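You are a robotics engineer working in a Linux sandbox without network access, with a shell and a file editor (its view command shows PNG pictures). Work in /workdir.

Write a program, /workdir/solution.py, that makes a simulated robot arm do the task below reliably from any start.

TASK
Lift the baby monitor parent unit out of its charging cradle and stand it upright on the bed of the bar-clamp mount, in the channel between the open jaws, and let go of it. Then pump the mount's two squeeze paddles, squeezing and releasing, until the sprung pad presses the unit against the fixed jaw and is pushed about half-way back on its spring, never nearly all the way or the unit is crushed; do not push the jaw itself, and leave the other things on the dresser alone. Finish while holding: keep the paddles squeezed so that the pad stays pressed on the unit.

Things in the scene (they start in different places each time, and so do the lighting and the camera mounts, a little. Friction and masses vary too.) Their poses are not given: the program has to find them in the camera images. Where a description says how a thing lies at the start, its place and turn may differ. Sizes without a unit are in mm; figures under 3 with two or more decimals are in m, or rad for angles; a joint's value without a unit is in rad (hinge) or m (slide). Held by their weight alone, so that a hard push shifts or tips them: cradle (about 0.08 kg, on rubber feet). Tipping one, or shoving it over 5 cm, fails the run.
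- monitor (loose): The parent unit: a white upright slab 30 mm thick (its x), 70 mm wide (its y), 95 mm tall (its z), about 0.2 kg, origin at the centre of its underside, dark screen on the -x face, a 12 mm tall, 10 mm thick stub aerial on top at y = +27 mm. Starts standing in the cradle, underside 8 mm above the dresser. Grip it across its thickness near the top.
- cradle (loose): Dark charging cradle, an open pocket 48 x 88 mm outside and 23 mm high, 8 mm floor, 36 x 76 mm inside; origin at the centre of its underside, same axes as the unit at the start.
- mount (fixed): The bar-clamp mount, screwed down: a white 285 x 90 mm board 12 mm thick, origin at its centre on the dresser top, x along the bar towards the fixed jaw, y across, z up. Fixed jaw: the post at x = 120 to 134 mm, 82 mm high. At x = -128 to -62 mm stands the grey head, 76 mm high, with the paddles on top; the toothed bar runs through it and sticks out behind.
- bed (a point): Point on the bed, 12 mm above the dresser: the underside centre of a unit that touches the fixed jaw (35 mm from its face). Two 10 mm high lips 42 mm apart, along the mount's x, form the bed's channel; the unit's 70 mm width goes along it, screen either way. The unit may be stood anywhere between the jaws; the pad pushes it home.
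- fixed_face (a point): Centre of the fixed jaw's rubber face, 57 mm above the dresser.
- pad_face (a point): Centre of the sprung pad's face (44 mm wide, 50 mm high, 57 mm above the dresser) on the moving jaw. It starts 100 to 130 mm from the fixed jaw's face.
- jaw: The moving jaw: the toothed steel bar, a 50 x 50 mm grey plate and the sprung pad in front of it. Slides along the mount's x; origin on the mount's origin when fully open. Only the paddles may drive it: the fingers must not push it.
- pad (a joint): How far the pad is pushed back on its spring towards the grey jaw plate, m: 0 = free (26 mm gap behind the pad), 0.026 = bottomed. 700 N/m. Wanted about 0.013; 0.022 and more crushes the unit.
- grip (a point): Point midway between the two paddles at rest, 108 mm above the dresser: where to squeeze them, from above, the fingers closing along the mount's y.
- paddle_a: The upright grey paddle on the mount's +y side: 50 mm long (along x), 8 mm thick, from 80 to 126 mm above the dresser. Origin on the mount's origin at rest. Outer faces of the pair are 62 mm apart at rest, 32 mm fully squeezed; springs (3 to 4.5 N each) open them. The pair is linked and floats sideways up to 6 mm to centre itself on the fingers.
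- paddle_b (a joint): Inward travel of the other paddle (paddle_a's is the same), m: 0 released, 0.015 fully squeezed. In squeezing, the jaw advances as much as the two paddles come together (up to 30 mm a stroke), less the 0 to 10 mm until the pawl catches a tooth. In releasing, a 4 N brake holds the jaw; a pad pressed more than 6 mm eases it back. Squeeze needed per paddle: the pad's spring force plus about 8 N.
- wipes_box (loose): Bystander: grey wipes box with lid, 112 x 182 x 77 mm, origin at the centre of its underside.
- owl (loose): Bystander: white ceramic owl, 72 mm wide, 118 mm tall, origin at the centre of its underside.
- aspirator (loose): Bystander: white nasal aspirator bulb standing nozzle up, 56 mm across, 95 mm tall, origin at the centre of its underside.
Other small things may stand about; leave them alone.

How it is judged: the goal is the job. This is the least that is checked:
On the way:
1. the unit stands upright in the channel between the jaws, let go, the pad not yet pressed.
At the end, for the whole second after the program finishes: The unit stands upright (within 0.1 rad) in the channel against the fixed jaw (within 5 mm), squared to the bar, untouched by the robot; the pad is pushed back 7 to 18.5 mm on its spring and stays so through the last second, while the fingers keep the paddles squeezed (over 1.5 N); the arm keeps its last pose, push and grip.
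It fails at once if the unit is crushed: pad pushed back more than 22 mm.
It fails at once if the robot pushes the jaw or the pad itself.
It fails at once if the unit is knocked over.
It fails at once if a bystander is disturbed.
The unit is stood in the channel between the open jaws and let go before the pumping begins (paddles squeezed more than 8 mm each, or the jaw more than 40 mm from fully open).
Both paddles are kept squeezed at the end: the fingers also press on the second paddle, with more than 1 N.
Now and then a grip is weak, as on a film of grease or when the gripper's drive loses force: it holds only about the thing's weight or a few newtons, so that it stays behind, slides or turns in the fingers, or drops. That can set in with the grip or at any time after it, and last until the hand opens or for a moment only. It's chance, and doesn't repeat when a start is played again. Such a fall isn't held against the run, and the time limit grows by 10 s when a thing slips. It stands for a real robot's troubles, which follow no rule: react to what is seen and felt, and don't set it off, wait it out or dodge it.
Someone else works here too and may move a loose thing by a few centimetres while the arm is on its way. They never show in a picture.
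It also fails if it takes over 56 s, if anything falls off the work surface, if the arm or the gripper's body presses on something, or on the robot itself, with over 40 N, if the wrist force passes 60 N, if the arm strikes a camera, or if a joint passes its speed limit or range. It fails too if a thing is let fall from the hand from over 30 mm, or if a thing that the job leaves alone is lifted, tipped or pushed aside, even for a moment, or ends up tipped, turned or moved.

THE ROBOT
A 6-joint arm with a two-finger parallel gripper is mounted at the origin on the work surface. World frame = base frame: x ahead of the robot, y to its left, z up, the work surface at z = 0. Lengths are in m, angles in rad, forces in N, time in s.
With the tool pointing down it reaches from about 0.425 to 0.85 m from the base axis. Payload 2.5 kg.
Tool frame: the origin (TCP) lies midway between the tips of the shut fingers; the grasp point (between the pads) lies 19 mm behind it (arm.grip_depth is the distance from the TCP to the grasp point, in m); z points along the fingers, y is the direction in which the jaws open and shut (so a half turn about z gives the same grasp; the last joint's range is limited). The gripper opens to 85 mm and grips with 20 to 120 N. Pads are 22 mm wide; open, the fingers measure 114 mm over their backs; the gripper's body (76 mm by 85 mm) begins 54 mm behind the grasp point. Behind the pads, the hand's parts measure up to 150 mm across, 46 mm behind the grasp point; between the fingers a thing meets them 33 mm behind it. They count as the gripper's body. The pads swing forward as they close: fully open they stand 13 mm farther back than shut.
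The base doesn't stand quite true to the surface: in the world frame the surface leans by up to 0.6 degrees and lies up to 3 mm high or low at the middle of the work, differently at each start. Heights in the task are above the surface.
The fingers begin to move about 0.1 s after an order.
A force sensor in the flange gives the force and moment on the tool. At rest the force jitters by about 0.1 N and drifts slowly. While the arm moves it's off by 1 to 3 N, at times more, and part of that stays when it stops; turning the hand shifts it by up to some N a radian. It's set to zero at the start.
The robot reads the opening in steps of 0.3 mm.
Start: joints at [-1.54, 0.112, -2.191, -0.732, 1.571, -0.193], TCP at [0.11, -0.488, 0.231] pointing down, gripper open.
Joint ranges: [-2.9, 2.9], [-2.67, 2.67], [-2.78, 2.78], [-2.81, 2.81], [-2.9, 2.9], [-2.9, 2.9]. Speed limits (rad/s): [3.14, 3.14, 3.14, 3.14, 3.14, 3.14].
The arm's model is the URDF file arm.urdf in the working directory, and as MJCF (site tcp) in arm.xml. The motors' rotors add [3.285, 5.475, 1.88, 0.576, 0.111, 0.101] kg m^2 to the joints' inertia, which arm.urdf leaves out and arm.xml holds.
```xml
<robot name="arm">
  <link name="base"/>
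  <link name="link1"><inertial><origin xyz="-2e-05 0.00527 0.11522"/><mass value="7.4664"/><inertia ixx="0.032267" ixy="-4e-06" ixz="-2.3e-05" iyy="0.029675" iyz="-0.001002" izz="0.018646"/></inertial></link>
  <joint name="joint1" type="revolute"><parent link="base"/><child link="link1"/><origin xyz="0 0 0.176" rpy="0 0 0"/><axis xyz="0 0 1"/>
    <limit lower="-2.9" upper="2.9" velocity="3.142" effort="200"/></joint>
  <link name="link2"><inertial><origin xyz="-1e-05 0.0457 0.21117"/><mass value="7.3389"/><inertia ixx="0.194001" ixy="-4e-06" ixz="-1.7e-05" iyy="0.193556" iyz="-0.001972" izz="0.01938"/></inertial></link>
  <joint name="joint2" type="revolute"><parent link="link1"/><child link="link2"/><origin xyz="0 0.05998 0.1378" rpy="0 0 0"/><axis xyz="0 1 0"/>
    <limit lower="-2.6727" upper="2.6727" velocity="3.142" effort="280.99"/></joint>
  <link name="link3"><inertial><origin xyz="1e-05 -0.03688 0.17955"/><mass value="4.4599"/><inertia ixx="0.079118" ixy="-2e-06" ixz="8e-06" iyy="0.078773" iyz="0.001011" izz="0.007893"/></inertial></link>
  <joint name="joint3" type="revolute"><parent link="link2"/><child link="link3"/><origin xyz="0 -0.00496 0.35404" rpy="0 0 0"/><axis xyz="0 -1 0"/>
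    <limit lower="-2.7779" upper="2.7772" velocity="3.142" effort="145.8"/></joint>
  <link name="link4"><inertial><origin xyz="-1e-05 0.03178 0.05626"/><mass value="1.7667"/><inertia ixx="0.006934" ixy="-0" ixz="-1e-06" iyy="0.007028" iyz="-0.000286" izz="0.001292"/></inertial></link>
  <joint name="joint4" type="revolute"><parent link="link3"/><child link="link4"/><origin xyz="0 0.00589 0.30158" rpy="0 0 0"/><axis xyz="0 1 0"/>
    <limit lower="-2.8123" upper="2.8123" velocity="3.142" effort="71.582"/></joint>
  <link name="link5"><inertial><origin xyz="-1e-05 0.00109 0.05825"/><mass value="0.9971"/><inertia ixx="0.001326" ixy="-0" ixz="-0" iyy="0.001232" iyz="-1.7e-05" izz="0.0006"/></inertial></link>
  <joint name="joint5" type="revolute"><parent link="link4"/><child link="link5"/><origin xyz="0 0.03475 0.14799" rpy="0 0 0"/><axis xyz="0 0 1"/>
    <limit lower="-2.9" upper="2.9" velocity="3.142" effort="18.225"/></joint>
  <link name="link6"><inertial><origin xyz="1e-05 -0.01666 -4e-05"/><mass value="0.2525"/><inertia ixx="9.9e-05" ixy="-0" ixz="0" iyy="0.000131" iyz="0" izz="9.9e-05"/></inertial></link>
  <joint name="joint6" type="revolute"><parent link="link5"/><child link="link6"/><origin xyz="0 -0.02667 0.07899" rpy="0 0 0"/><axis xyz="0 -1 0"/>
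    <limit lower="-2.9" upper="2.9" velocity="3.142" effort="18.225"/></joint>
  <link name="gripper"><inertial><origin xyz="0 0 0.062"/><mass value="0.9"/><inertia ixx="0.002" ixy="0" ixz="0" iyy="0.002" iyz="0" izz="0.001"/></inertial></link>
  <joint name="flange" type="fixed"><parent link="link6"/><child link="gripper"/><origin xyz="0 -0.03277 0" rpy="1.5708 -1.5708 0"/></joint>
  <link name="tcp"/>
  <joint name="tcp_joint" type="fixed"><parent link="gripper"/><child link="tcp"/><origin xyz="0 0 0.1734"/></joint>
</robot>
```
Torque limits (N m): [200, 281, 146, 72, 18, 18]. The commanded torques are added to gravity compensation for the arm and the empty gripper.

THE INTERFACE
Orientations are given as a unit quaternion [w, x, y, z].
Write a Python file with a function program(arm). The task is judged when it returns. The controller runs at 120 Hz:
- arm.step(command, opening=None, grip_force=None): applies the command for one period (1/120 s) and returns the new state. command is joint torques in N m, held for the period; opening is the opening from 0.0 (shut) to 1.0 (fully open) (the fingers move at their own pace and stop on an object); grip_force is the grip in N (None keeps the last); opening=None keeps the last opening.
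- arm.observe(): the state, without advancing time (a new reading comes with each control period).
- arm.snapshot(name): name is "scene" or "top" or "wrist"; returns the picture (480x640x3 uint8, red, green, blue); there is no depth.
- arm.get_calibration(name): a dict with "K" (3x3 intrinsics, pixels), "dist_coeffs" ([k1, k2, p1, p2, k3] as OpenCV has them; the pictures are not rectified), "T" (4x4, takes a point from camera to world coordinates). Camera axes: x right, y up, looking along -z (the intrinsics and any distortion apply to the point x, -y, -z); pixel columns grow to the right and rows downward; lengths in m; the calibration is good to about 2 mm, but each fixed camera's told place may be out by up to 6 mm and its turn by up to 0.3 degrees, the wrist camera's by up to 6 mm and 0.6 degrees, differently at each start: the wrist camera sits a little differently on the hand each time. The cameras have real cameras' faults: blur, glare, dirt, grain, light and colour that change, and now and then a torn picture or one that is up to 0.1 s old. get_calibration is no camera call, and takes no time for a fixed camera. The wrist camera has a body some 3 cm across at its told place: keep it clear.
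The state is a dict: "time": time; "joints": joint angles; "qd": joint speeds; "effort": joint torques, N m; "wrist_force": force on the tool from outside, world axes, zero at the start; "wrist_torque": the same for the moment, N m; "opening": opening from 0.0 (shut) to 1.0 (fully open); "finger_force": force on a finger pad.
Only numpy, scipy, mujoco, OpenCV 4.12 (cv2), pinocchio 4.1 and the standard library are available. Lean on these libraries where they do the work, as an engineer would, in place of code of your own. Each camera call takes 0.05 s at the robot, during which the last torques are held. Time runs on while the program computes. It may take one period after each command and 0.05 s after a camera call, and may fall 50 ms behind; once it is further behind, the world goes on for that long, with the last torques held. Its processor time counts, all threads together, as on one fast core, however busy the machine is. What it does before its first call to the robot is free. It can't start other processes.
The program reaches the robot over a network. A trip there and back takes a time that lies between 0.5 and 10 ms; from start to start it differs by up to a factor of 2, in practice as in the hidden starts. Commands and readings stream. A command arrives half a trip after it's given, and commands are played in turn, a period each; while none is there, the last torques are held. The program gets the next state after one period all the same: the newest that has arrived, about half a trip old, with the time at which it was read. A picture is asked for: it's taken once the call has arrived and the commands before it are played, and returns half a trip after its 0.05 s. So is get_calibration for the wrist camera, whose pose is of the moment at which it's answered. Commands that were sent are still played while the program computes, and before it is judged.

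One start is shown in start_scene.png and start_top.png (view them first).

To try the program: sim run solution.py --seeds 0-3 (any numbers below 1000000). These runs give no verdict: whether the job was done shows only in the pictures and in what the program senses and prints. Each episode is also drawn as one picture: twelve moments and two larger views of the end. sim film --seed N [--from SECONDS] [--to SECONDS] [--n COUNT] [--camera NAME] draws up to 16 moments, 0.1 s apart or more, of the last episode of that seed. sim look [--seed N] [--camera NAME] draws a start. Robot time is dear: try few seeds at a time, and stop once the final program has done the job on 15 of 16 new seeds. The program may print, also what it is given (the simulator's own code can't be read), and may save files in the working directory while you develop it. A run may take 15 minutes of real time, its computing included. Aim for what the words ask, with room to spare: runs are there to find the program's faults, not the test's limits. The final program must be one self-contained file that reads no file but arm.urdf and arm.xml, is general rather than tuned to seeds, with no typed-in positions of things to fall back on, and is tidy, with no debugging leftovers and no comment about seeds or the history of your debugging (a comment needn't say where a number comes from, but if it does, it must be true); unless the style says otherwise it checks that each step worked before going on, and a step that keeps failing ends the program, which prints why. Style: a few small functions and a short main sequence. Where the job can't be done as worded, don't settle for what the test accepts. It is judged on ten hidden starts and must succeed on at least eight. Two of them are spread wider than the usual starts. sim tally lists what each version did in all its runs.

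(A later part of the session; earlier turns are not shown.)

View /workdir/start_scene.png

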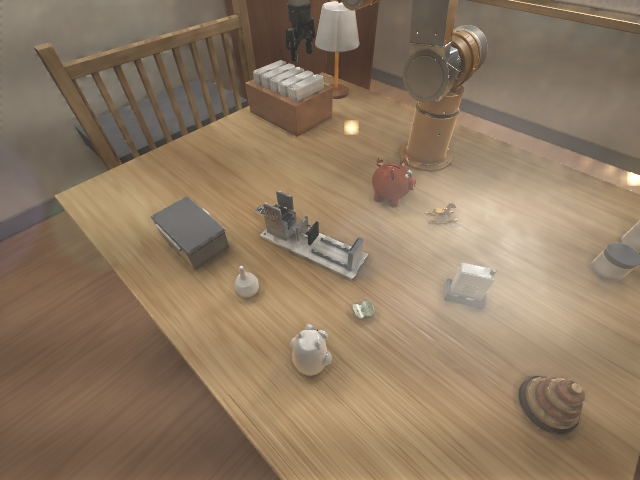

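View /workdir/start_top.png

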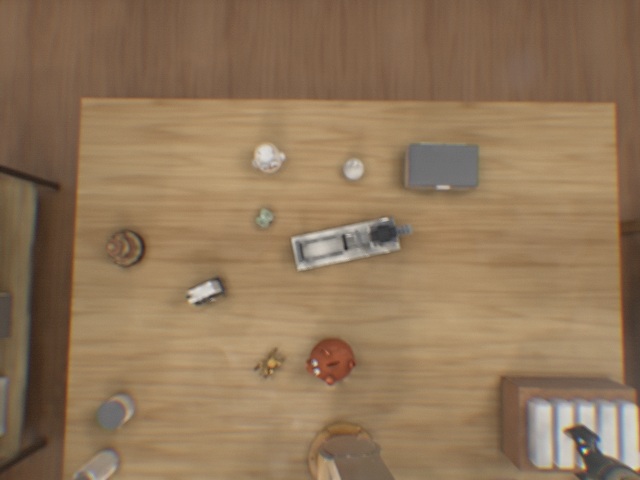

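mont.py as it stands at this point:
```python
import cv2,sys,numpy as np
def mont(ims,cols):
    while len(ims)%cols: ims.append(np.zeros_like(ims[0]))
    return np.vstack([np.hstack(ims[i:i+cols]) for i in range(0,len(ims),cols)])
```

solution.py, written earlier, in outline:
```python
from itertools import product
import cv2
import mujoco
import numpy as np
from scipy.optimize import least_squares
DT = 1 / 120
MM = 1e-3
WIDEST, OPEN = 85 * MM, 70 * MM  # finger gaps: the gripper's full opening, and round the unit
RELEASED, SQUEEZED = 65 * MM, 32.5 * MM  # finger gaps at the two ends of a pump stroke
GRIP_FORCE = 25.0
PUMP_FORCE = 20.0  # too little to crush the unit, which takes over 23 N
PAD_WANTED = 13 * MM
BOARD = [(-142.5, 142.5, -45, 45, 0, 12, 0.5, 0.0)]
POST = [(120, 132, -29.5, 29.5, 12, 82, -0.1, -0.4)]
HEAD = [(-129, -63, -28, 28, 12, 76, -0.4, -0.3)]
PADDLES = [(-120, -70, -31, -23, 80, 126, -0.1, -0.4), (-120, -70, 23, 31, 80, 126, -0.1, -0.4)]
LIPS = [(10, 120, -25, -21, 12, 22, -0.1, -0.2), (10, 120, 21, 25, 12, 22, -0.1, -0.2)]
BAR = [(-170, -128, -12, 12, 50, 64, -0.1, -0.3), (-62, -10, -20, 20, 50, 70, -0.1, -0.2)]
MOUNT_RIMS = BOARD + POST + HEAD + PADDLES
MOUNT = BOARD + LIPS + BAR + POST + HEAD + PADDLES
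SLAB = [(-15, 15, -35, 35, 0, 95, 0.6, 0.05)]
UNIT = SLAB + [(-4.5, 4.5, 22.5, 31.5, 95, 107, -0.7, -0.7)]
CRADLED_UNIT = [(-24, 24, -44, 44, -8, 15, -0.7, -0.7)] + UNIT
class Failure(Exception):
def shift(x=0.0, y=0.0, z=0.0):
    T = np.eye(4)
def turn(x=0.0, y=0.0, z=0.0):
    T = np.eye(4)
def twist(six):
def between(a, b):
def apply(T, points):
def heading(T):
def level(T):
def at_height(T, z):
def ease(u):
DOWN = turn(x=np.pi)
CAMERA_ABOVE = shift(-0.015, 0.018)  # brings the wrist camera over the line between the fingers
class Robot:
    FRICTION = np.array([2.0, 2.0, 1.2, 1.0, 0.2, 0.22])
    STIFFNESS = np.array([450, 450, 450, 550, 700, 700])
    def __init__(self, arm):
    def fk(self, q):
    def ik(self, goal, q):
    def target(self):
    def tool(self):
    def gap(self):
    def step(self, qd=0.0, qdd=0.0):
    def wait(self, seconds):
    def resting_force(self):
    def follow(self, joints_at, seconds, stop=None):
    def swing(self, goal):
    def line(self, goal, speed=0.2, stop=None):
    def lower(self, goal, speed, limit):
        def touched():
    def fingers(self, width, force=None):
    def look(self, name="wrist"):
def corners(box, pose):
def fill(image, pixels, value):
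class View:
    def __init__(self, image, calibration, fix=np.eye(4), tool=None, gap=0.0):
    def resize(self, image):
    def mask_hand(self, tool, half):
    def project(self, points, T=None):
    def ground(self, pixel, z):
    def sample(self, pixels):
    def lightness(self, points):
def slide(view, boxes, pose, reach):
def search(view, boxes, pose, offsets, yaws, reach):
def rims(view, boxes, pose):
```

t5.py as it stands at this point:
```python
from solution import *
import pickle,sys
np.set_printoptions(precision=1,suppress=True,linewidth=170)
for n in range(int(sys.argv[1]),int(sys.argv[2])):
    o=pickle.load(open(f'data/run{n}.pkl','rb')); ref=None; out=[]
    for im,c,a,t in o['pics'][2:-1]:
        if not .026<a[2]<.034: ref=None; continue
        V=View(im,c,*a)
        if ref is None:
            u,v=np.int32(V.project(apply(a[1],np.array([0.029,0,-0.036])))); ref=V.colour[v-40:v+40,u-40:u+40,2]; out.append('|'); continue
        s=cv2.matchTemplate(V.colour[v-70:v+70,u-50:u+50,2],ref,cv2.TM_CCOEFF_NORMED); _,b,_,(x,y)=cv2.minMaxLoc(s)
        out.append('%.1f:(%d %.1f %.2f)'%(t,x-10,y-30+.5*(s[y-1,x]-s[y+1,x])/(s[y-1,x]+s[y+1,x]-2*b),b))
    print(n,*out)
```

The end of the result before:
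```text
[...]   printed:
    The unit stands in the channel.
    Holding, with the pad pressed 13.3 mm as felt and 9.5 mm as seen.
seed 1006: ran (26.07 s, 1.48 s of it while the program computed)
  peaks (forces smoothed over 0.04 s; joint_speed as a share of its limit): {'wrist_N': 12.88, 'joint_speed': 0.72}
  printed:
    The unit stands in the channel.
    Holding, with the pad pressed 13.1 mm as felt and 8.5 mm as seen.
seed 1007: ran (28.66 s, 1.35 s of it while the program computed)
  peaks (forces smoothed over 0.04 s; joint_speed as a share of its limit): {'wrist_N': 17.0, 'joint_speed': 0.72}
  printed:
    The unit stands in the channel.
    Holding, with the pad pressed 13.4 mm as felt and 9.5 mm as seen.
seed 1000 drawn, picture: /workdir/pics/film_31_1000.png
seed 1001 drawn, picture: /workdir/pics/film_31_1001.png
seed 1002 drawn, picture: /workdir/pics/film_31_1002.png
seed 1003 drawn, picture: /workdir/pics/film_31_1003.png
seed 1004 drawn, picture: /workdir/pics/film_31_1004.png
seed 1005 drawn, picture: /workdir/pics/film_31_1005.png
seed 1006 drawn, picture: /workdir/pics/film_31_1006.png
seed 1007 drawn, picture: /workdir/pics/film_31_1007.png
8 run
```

```bash
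cd /workdir; cat > t11.py <<'E'
from solution import *
import pickle
from mont import *
def load(n):
    o=pickle.load(open(f'data/run{n}.pkl','rb'))
    V=[View(im,c,*a) for im,c,a,t in o['pics']]
    rough=search(V[0], MOUNT, shift(.6), [(0, -0.22), (0, 0.22)], np.arange(0, 2 * np.pi, 0.12), 0.27)[0][1]
    g=[search(v,MOUNT,rough,[(0,0)],np.arange(-.12,.13,.03),.035)[0] for v in V[2:4]]
    return V,level(fit(V[2:4],MOUNT_RIMS,[x[1] for x in g],[.02,.02,.0025,.006,.006,.1],[.0035]*3+[.006]*3)[0])
ims=[]
for n,i,x0,z in ((2,14,-65,.057),(2,16,-40,.057),(4,-2,-60,.057),(8,-1,-15,.057),(11,-1,-15,.057),(12,-1,-15,.057),(4,11,90,.082),(10,11,90,.082)):
    V,m=load(n); X,Y=np.meshgrid(np.arange(x0,x0+60,.125),np.arange(30,-30,-.125))
    im=V[i].sample(V[i].project(apply(m,np.dstack([X*MM,Y*MM,X*0+z]))))
    im=np.uint8(np.clip(im.mean(2)/np.percentile(im.mean(2),98)*255,0,255)); im=cv2.cvtColor(im,cv2.COLOR_GRAY2BGR)
    for x in range(x0,x0+60,5):
        u=(x-x0)*8; cv2.line(im,(u,225),(u,255),(0,0,255)); cv2.putText(im,str(x),(u-10,220),0,.4,(0,0,255))
    cv2.putText(im,f'{n} {i}',(5,20),0,.6,(0,255,0),2); ims.append(im)
cv2.imwrite('m1.png',mont(ims,4))
E
python t11.py; python -c "
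from mont import *
cv2.imwrite('m2.png',mont([np.hstack([(im:=cv2.imread(f'pics/film_31_{s}.png'))[675:,130:530],cv2.resize(im[790:1070,700:1100],(560,450))[:,:560]]) for s in range(1000,1008)],2))"
```

View /workdir/m1.png

View /workdir/m2.png

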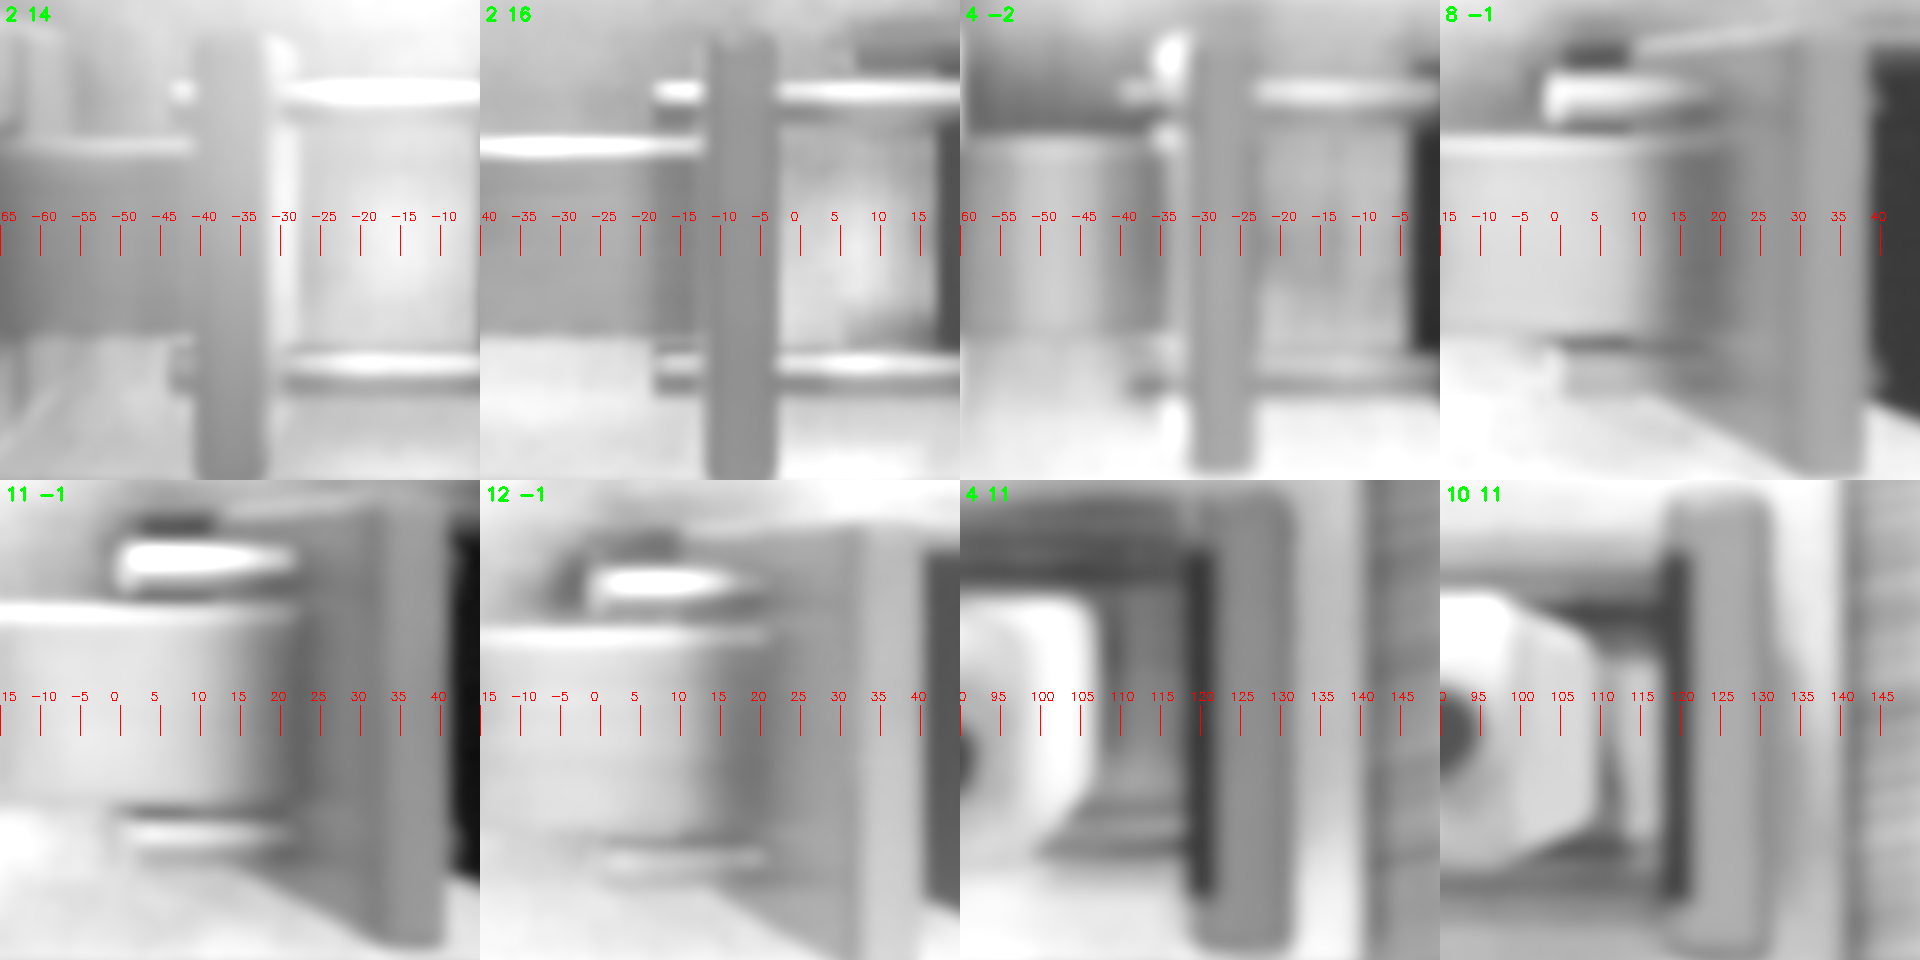

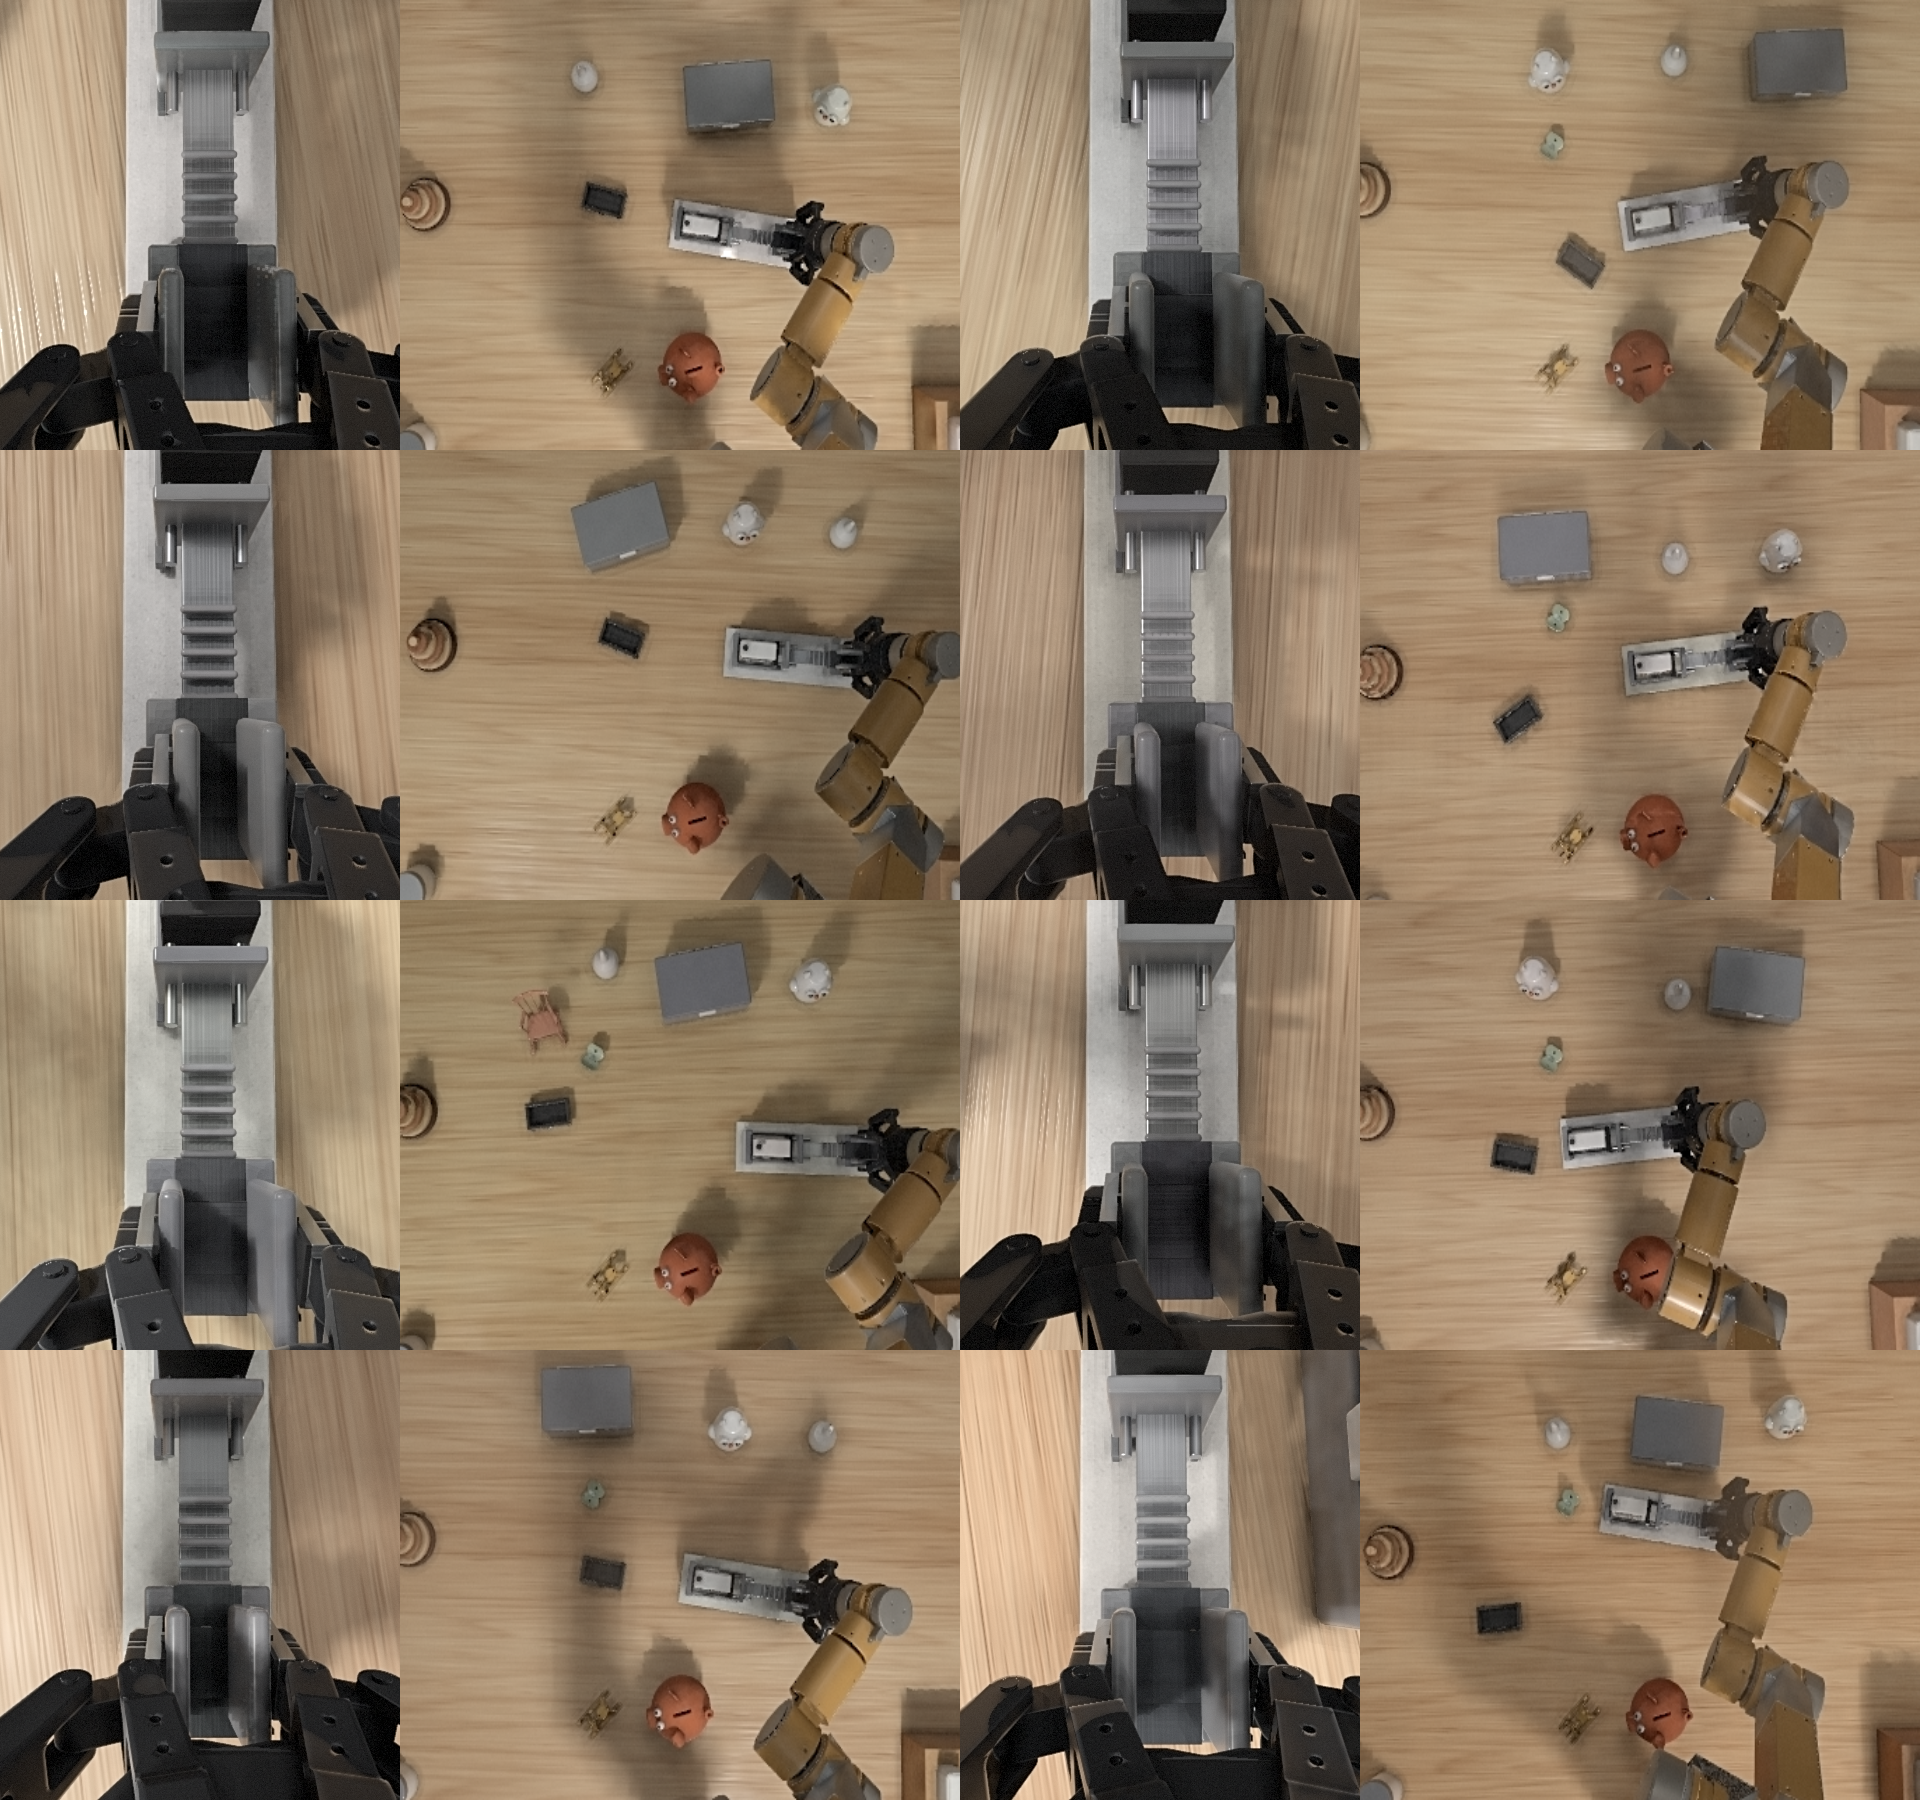

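```bash
cd /workdir; sim run solution.py --seeds 1008-1015; python -c "
from mont import *
import glob
cv2.imwrite('m2.png',mont([np.hstack([(im:=cv2.imread(glob.glob(f'pics/film_*_{s}.png')[0]))[675:,130:530],cv2.resize(im[790:1070,700:1100],(560,450))]) for s in range(1008,1016)],2))"; sim tally solution.py
```

View /workdir/m2.png

```text
seed 1008: ran (26.77 s, 1.61 s of it while the program computed)
  peaks (forces smoothed over 0.04 s; joint_speed as a share of its limit): {'wrist_N': 18.08, 'joint_speed': 0.72}
  printed:
    The unit stands in the channel.
    Holding, with the pad pressed 13.1 mm as felt and 11.0 mm as seen.
seed 1009: ran (28.0 s, 1.48 s of it while the program computed)
  peaks (forces smoothed over 0.04 s; joint_speed as a share of its limit): {'wrist_N': 12.64, 'joint_speed': 0.72}
  printed:
    The unit stands in the channel.
    Holding, with the pad pressed 13.3 mm as felt and 9.5 mm as seen.
seed 1010: ran (27.57 s, 1.46 s of it while the program computed)
  peaks (forces smoothed over 0.04 s; joint_speed as a share of its limit): {'wrist_N': 18.68, 'joint_speed': 0.72}
  printed:
    The unit stands in the channel.
    Holding, with the pad pressed 13.1 mm as felt and 8.5 mm as seen.
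seed 1011: ran (30.52 s, 1.5 s of it while the program computed)
  peaks (forces smoothed over 0.04 s; joint_speed as a share of its limit): {'wrist_N': 16.85, 'joint_speed': 0.72}
  printed:
    The unit stands in the channel.
    Holding, with the pad pressed 13.1 mm as felt and 9.0 mm as seen.
seed 1012: ran (28.17 s, 1.37 s of it while the program computed)
  peaks (forces smoothed over 0.04 s; joint_speed as a share of its limit): {'wrist_N': 18.29, 'joint_speed': 0.72}
  printed:
    The unit stands in the channel.
    Holding, with the pad pressed 13.2 mm as felt and 10.5 mm as seen.
seed 1013: ran (29.74 s, 1.48 s of it while the program computed)
  peaks (forces smoothed over 0.04 s; joint_speed as a share of its limit): {'wrist_N': 19.52, 'joint_speed': 0.72}
  printed:
    The unit stands in the channel.
    Holding, with the pad pressed 13.3 mm as felt and 7.5 mm as seen.
seed 1014: ran (28.09 s, 1.24 s of it while the program computed)
  peaks (forces smoothed over 0.04 s; joint_speed as a share of its limit): {'wrist_N': 18.64, 'joint_speed': 0.72}
  printed:
    The unit stands in the channel.
    Holding, with the pad pressed 13.0 mm as felt and 11.0 mm as seen.
seed 1015: ran (31.2 s, 1.34 s of it while the program computed)
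  peaks (forces smoothed over 0.04 s; joint_speed as a share of its limit): {'wrist_N': 18.25, 'joint_speed': 0.72}
  printed:
    The unit stands in the channel.
    Holding, with the pad pressed 13.3 mm as felt and 9.5 mm as seen.
seed 1008 drawn, picture: /workdir/pics/film_39_1008.png
seed 1009 drawn, picture: /workdir/pics/film_39_1009.png
seed 1010 drawn, picture: /workdir/pics/film_39_1010.png
seed 1011 drawn, picture: /workdir/pics/film_39_1011.png
seed 1012 drawn, picture: /workdir/pics/film_39_1012.png
seed 1013 drawn, picture: /workdir/pics/film_39_1013.png
seed 1014 drawn, picture: /workdir/pics/film_39_1014.png
seed 1015 drawn, picture: /workdir/pics/film_39_1015.png
8 run
versions 1-2: 2 runs
version 3, dev.py: 1 runs, on seeds 2; peak wrist force 34 N, highest fall 0 mm, largest shift of a thing to be left alone 1 mm
version 4, dev.py: 3 runs, on seeds 3-5; peak wrist force 29 N, highest fall 0 mm, largest shift of a thing to be left alone 0 mm
version 5, dev.py: 8 runs, on seeds 5-12; peak wrist force 18 N, highest fall 0 mm, largest shift of a thing to be left alone 0 mm
version 6, dev.py: 1 runs, on seeds 13; peak wrist force 18 N, highest fall 0 mm, largest shift of a thing to be left alone 1 mm
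version 7, dev.py: 1 runs, on seeds 14; peak wrist force 24 N, highest fall 13 mm, largest shift of a thing to be left alone 1 mm
version 8, dev.py: 1 runs, on seeds 15; peak wrist force 13 N, highest fall 0 mm, largest shift of a thing to be left alone 2 mm
version 9, dev.py: 1 runs, on seeds 16; peak wrist force 11 N, highest fall 0 mm, largest shift of a thing to be left alone 4 mm
version 10, dev.py: 2 runs, on seeds 17-18; peak wrist force 26 N, highest fall 84 mm, largest shift of a thing to be left alone 2 mm
version 11, dev.py: 1 runs, on seeds 19; peak wrist force 16 N, highest fall 48 mm, largest shift of a thing to be left alone 0 mm
version 12, dev.py: 1 runs, on seeds 20; peak wrist force 5 N, highest fall 51 mm, largest shift of a thing to be left alone 7 mm
version 13, dev.py: 1 runs, on seeds 21; peak wrist force 14 N, highest fall 44 mm, largest shift of a thing to be left alone 0 mm
version 14, solution.py as it stands: 16 runs, on seeds 1000-1015; peak wrist force 20 N, highest fall 0 mm, largest shift of a thing to be left alone 1 mm
```

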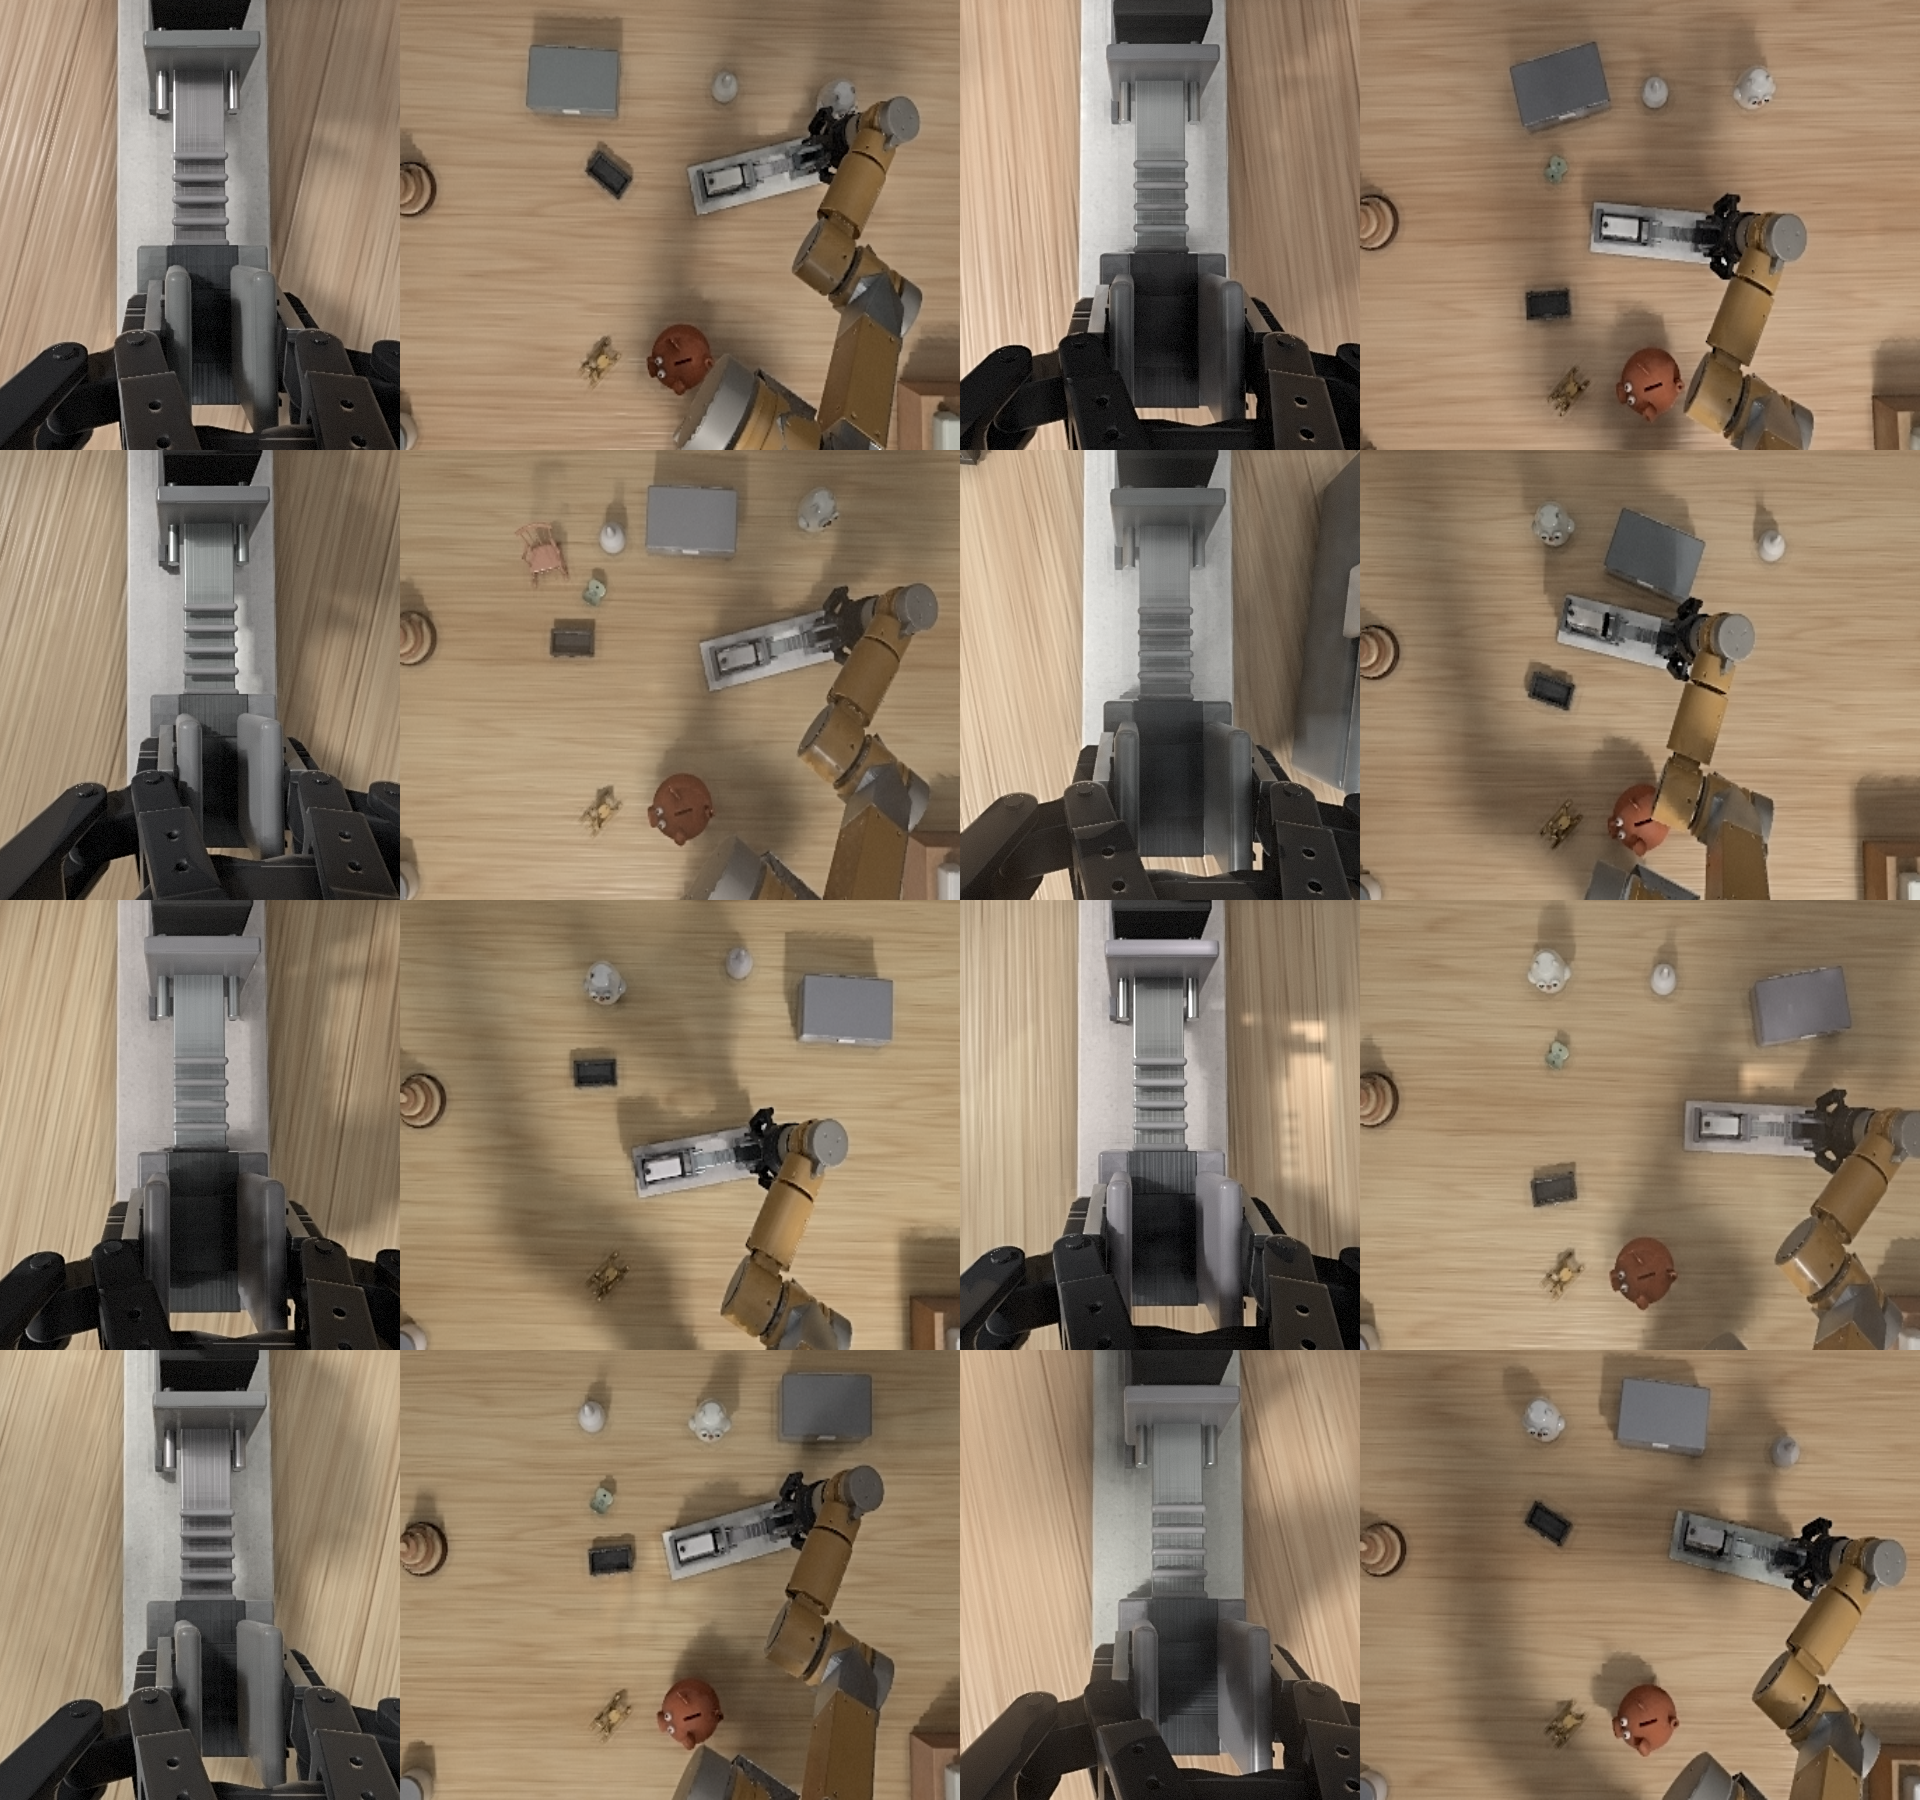

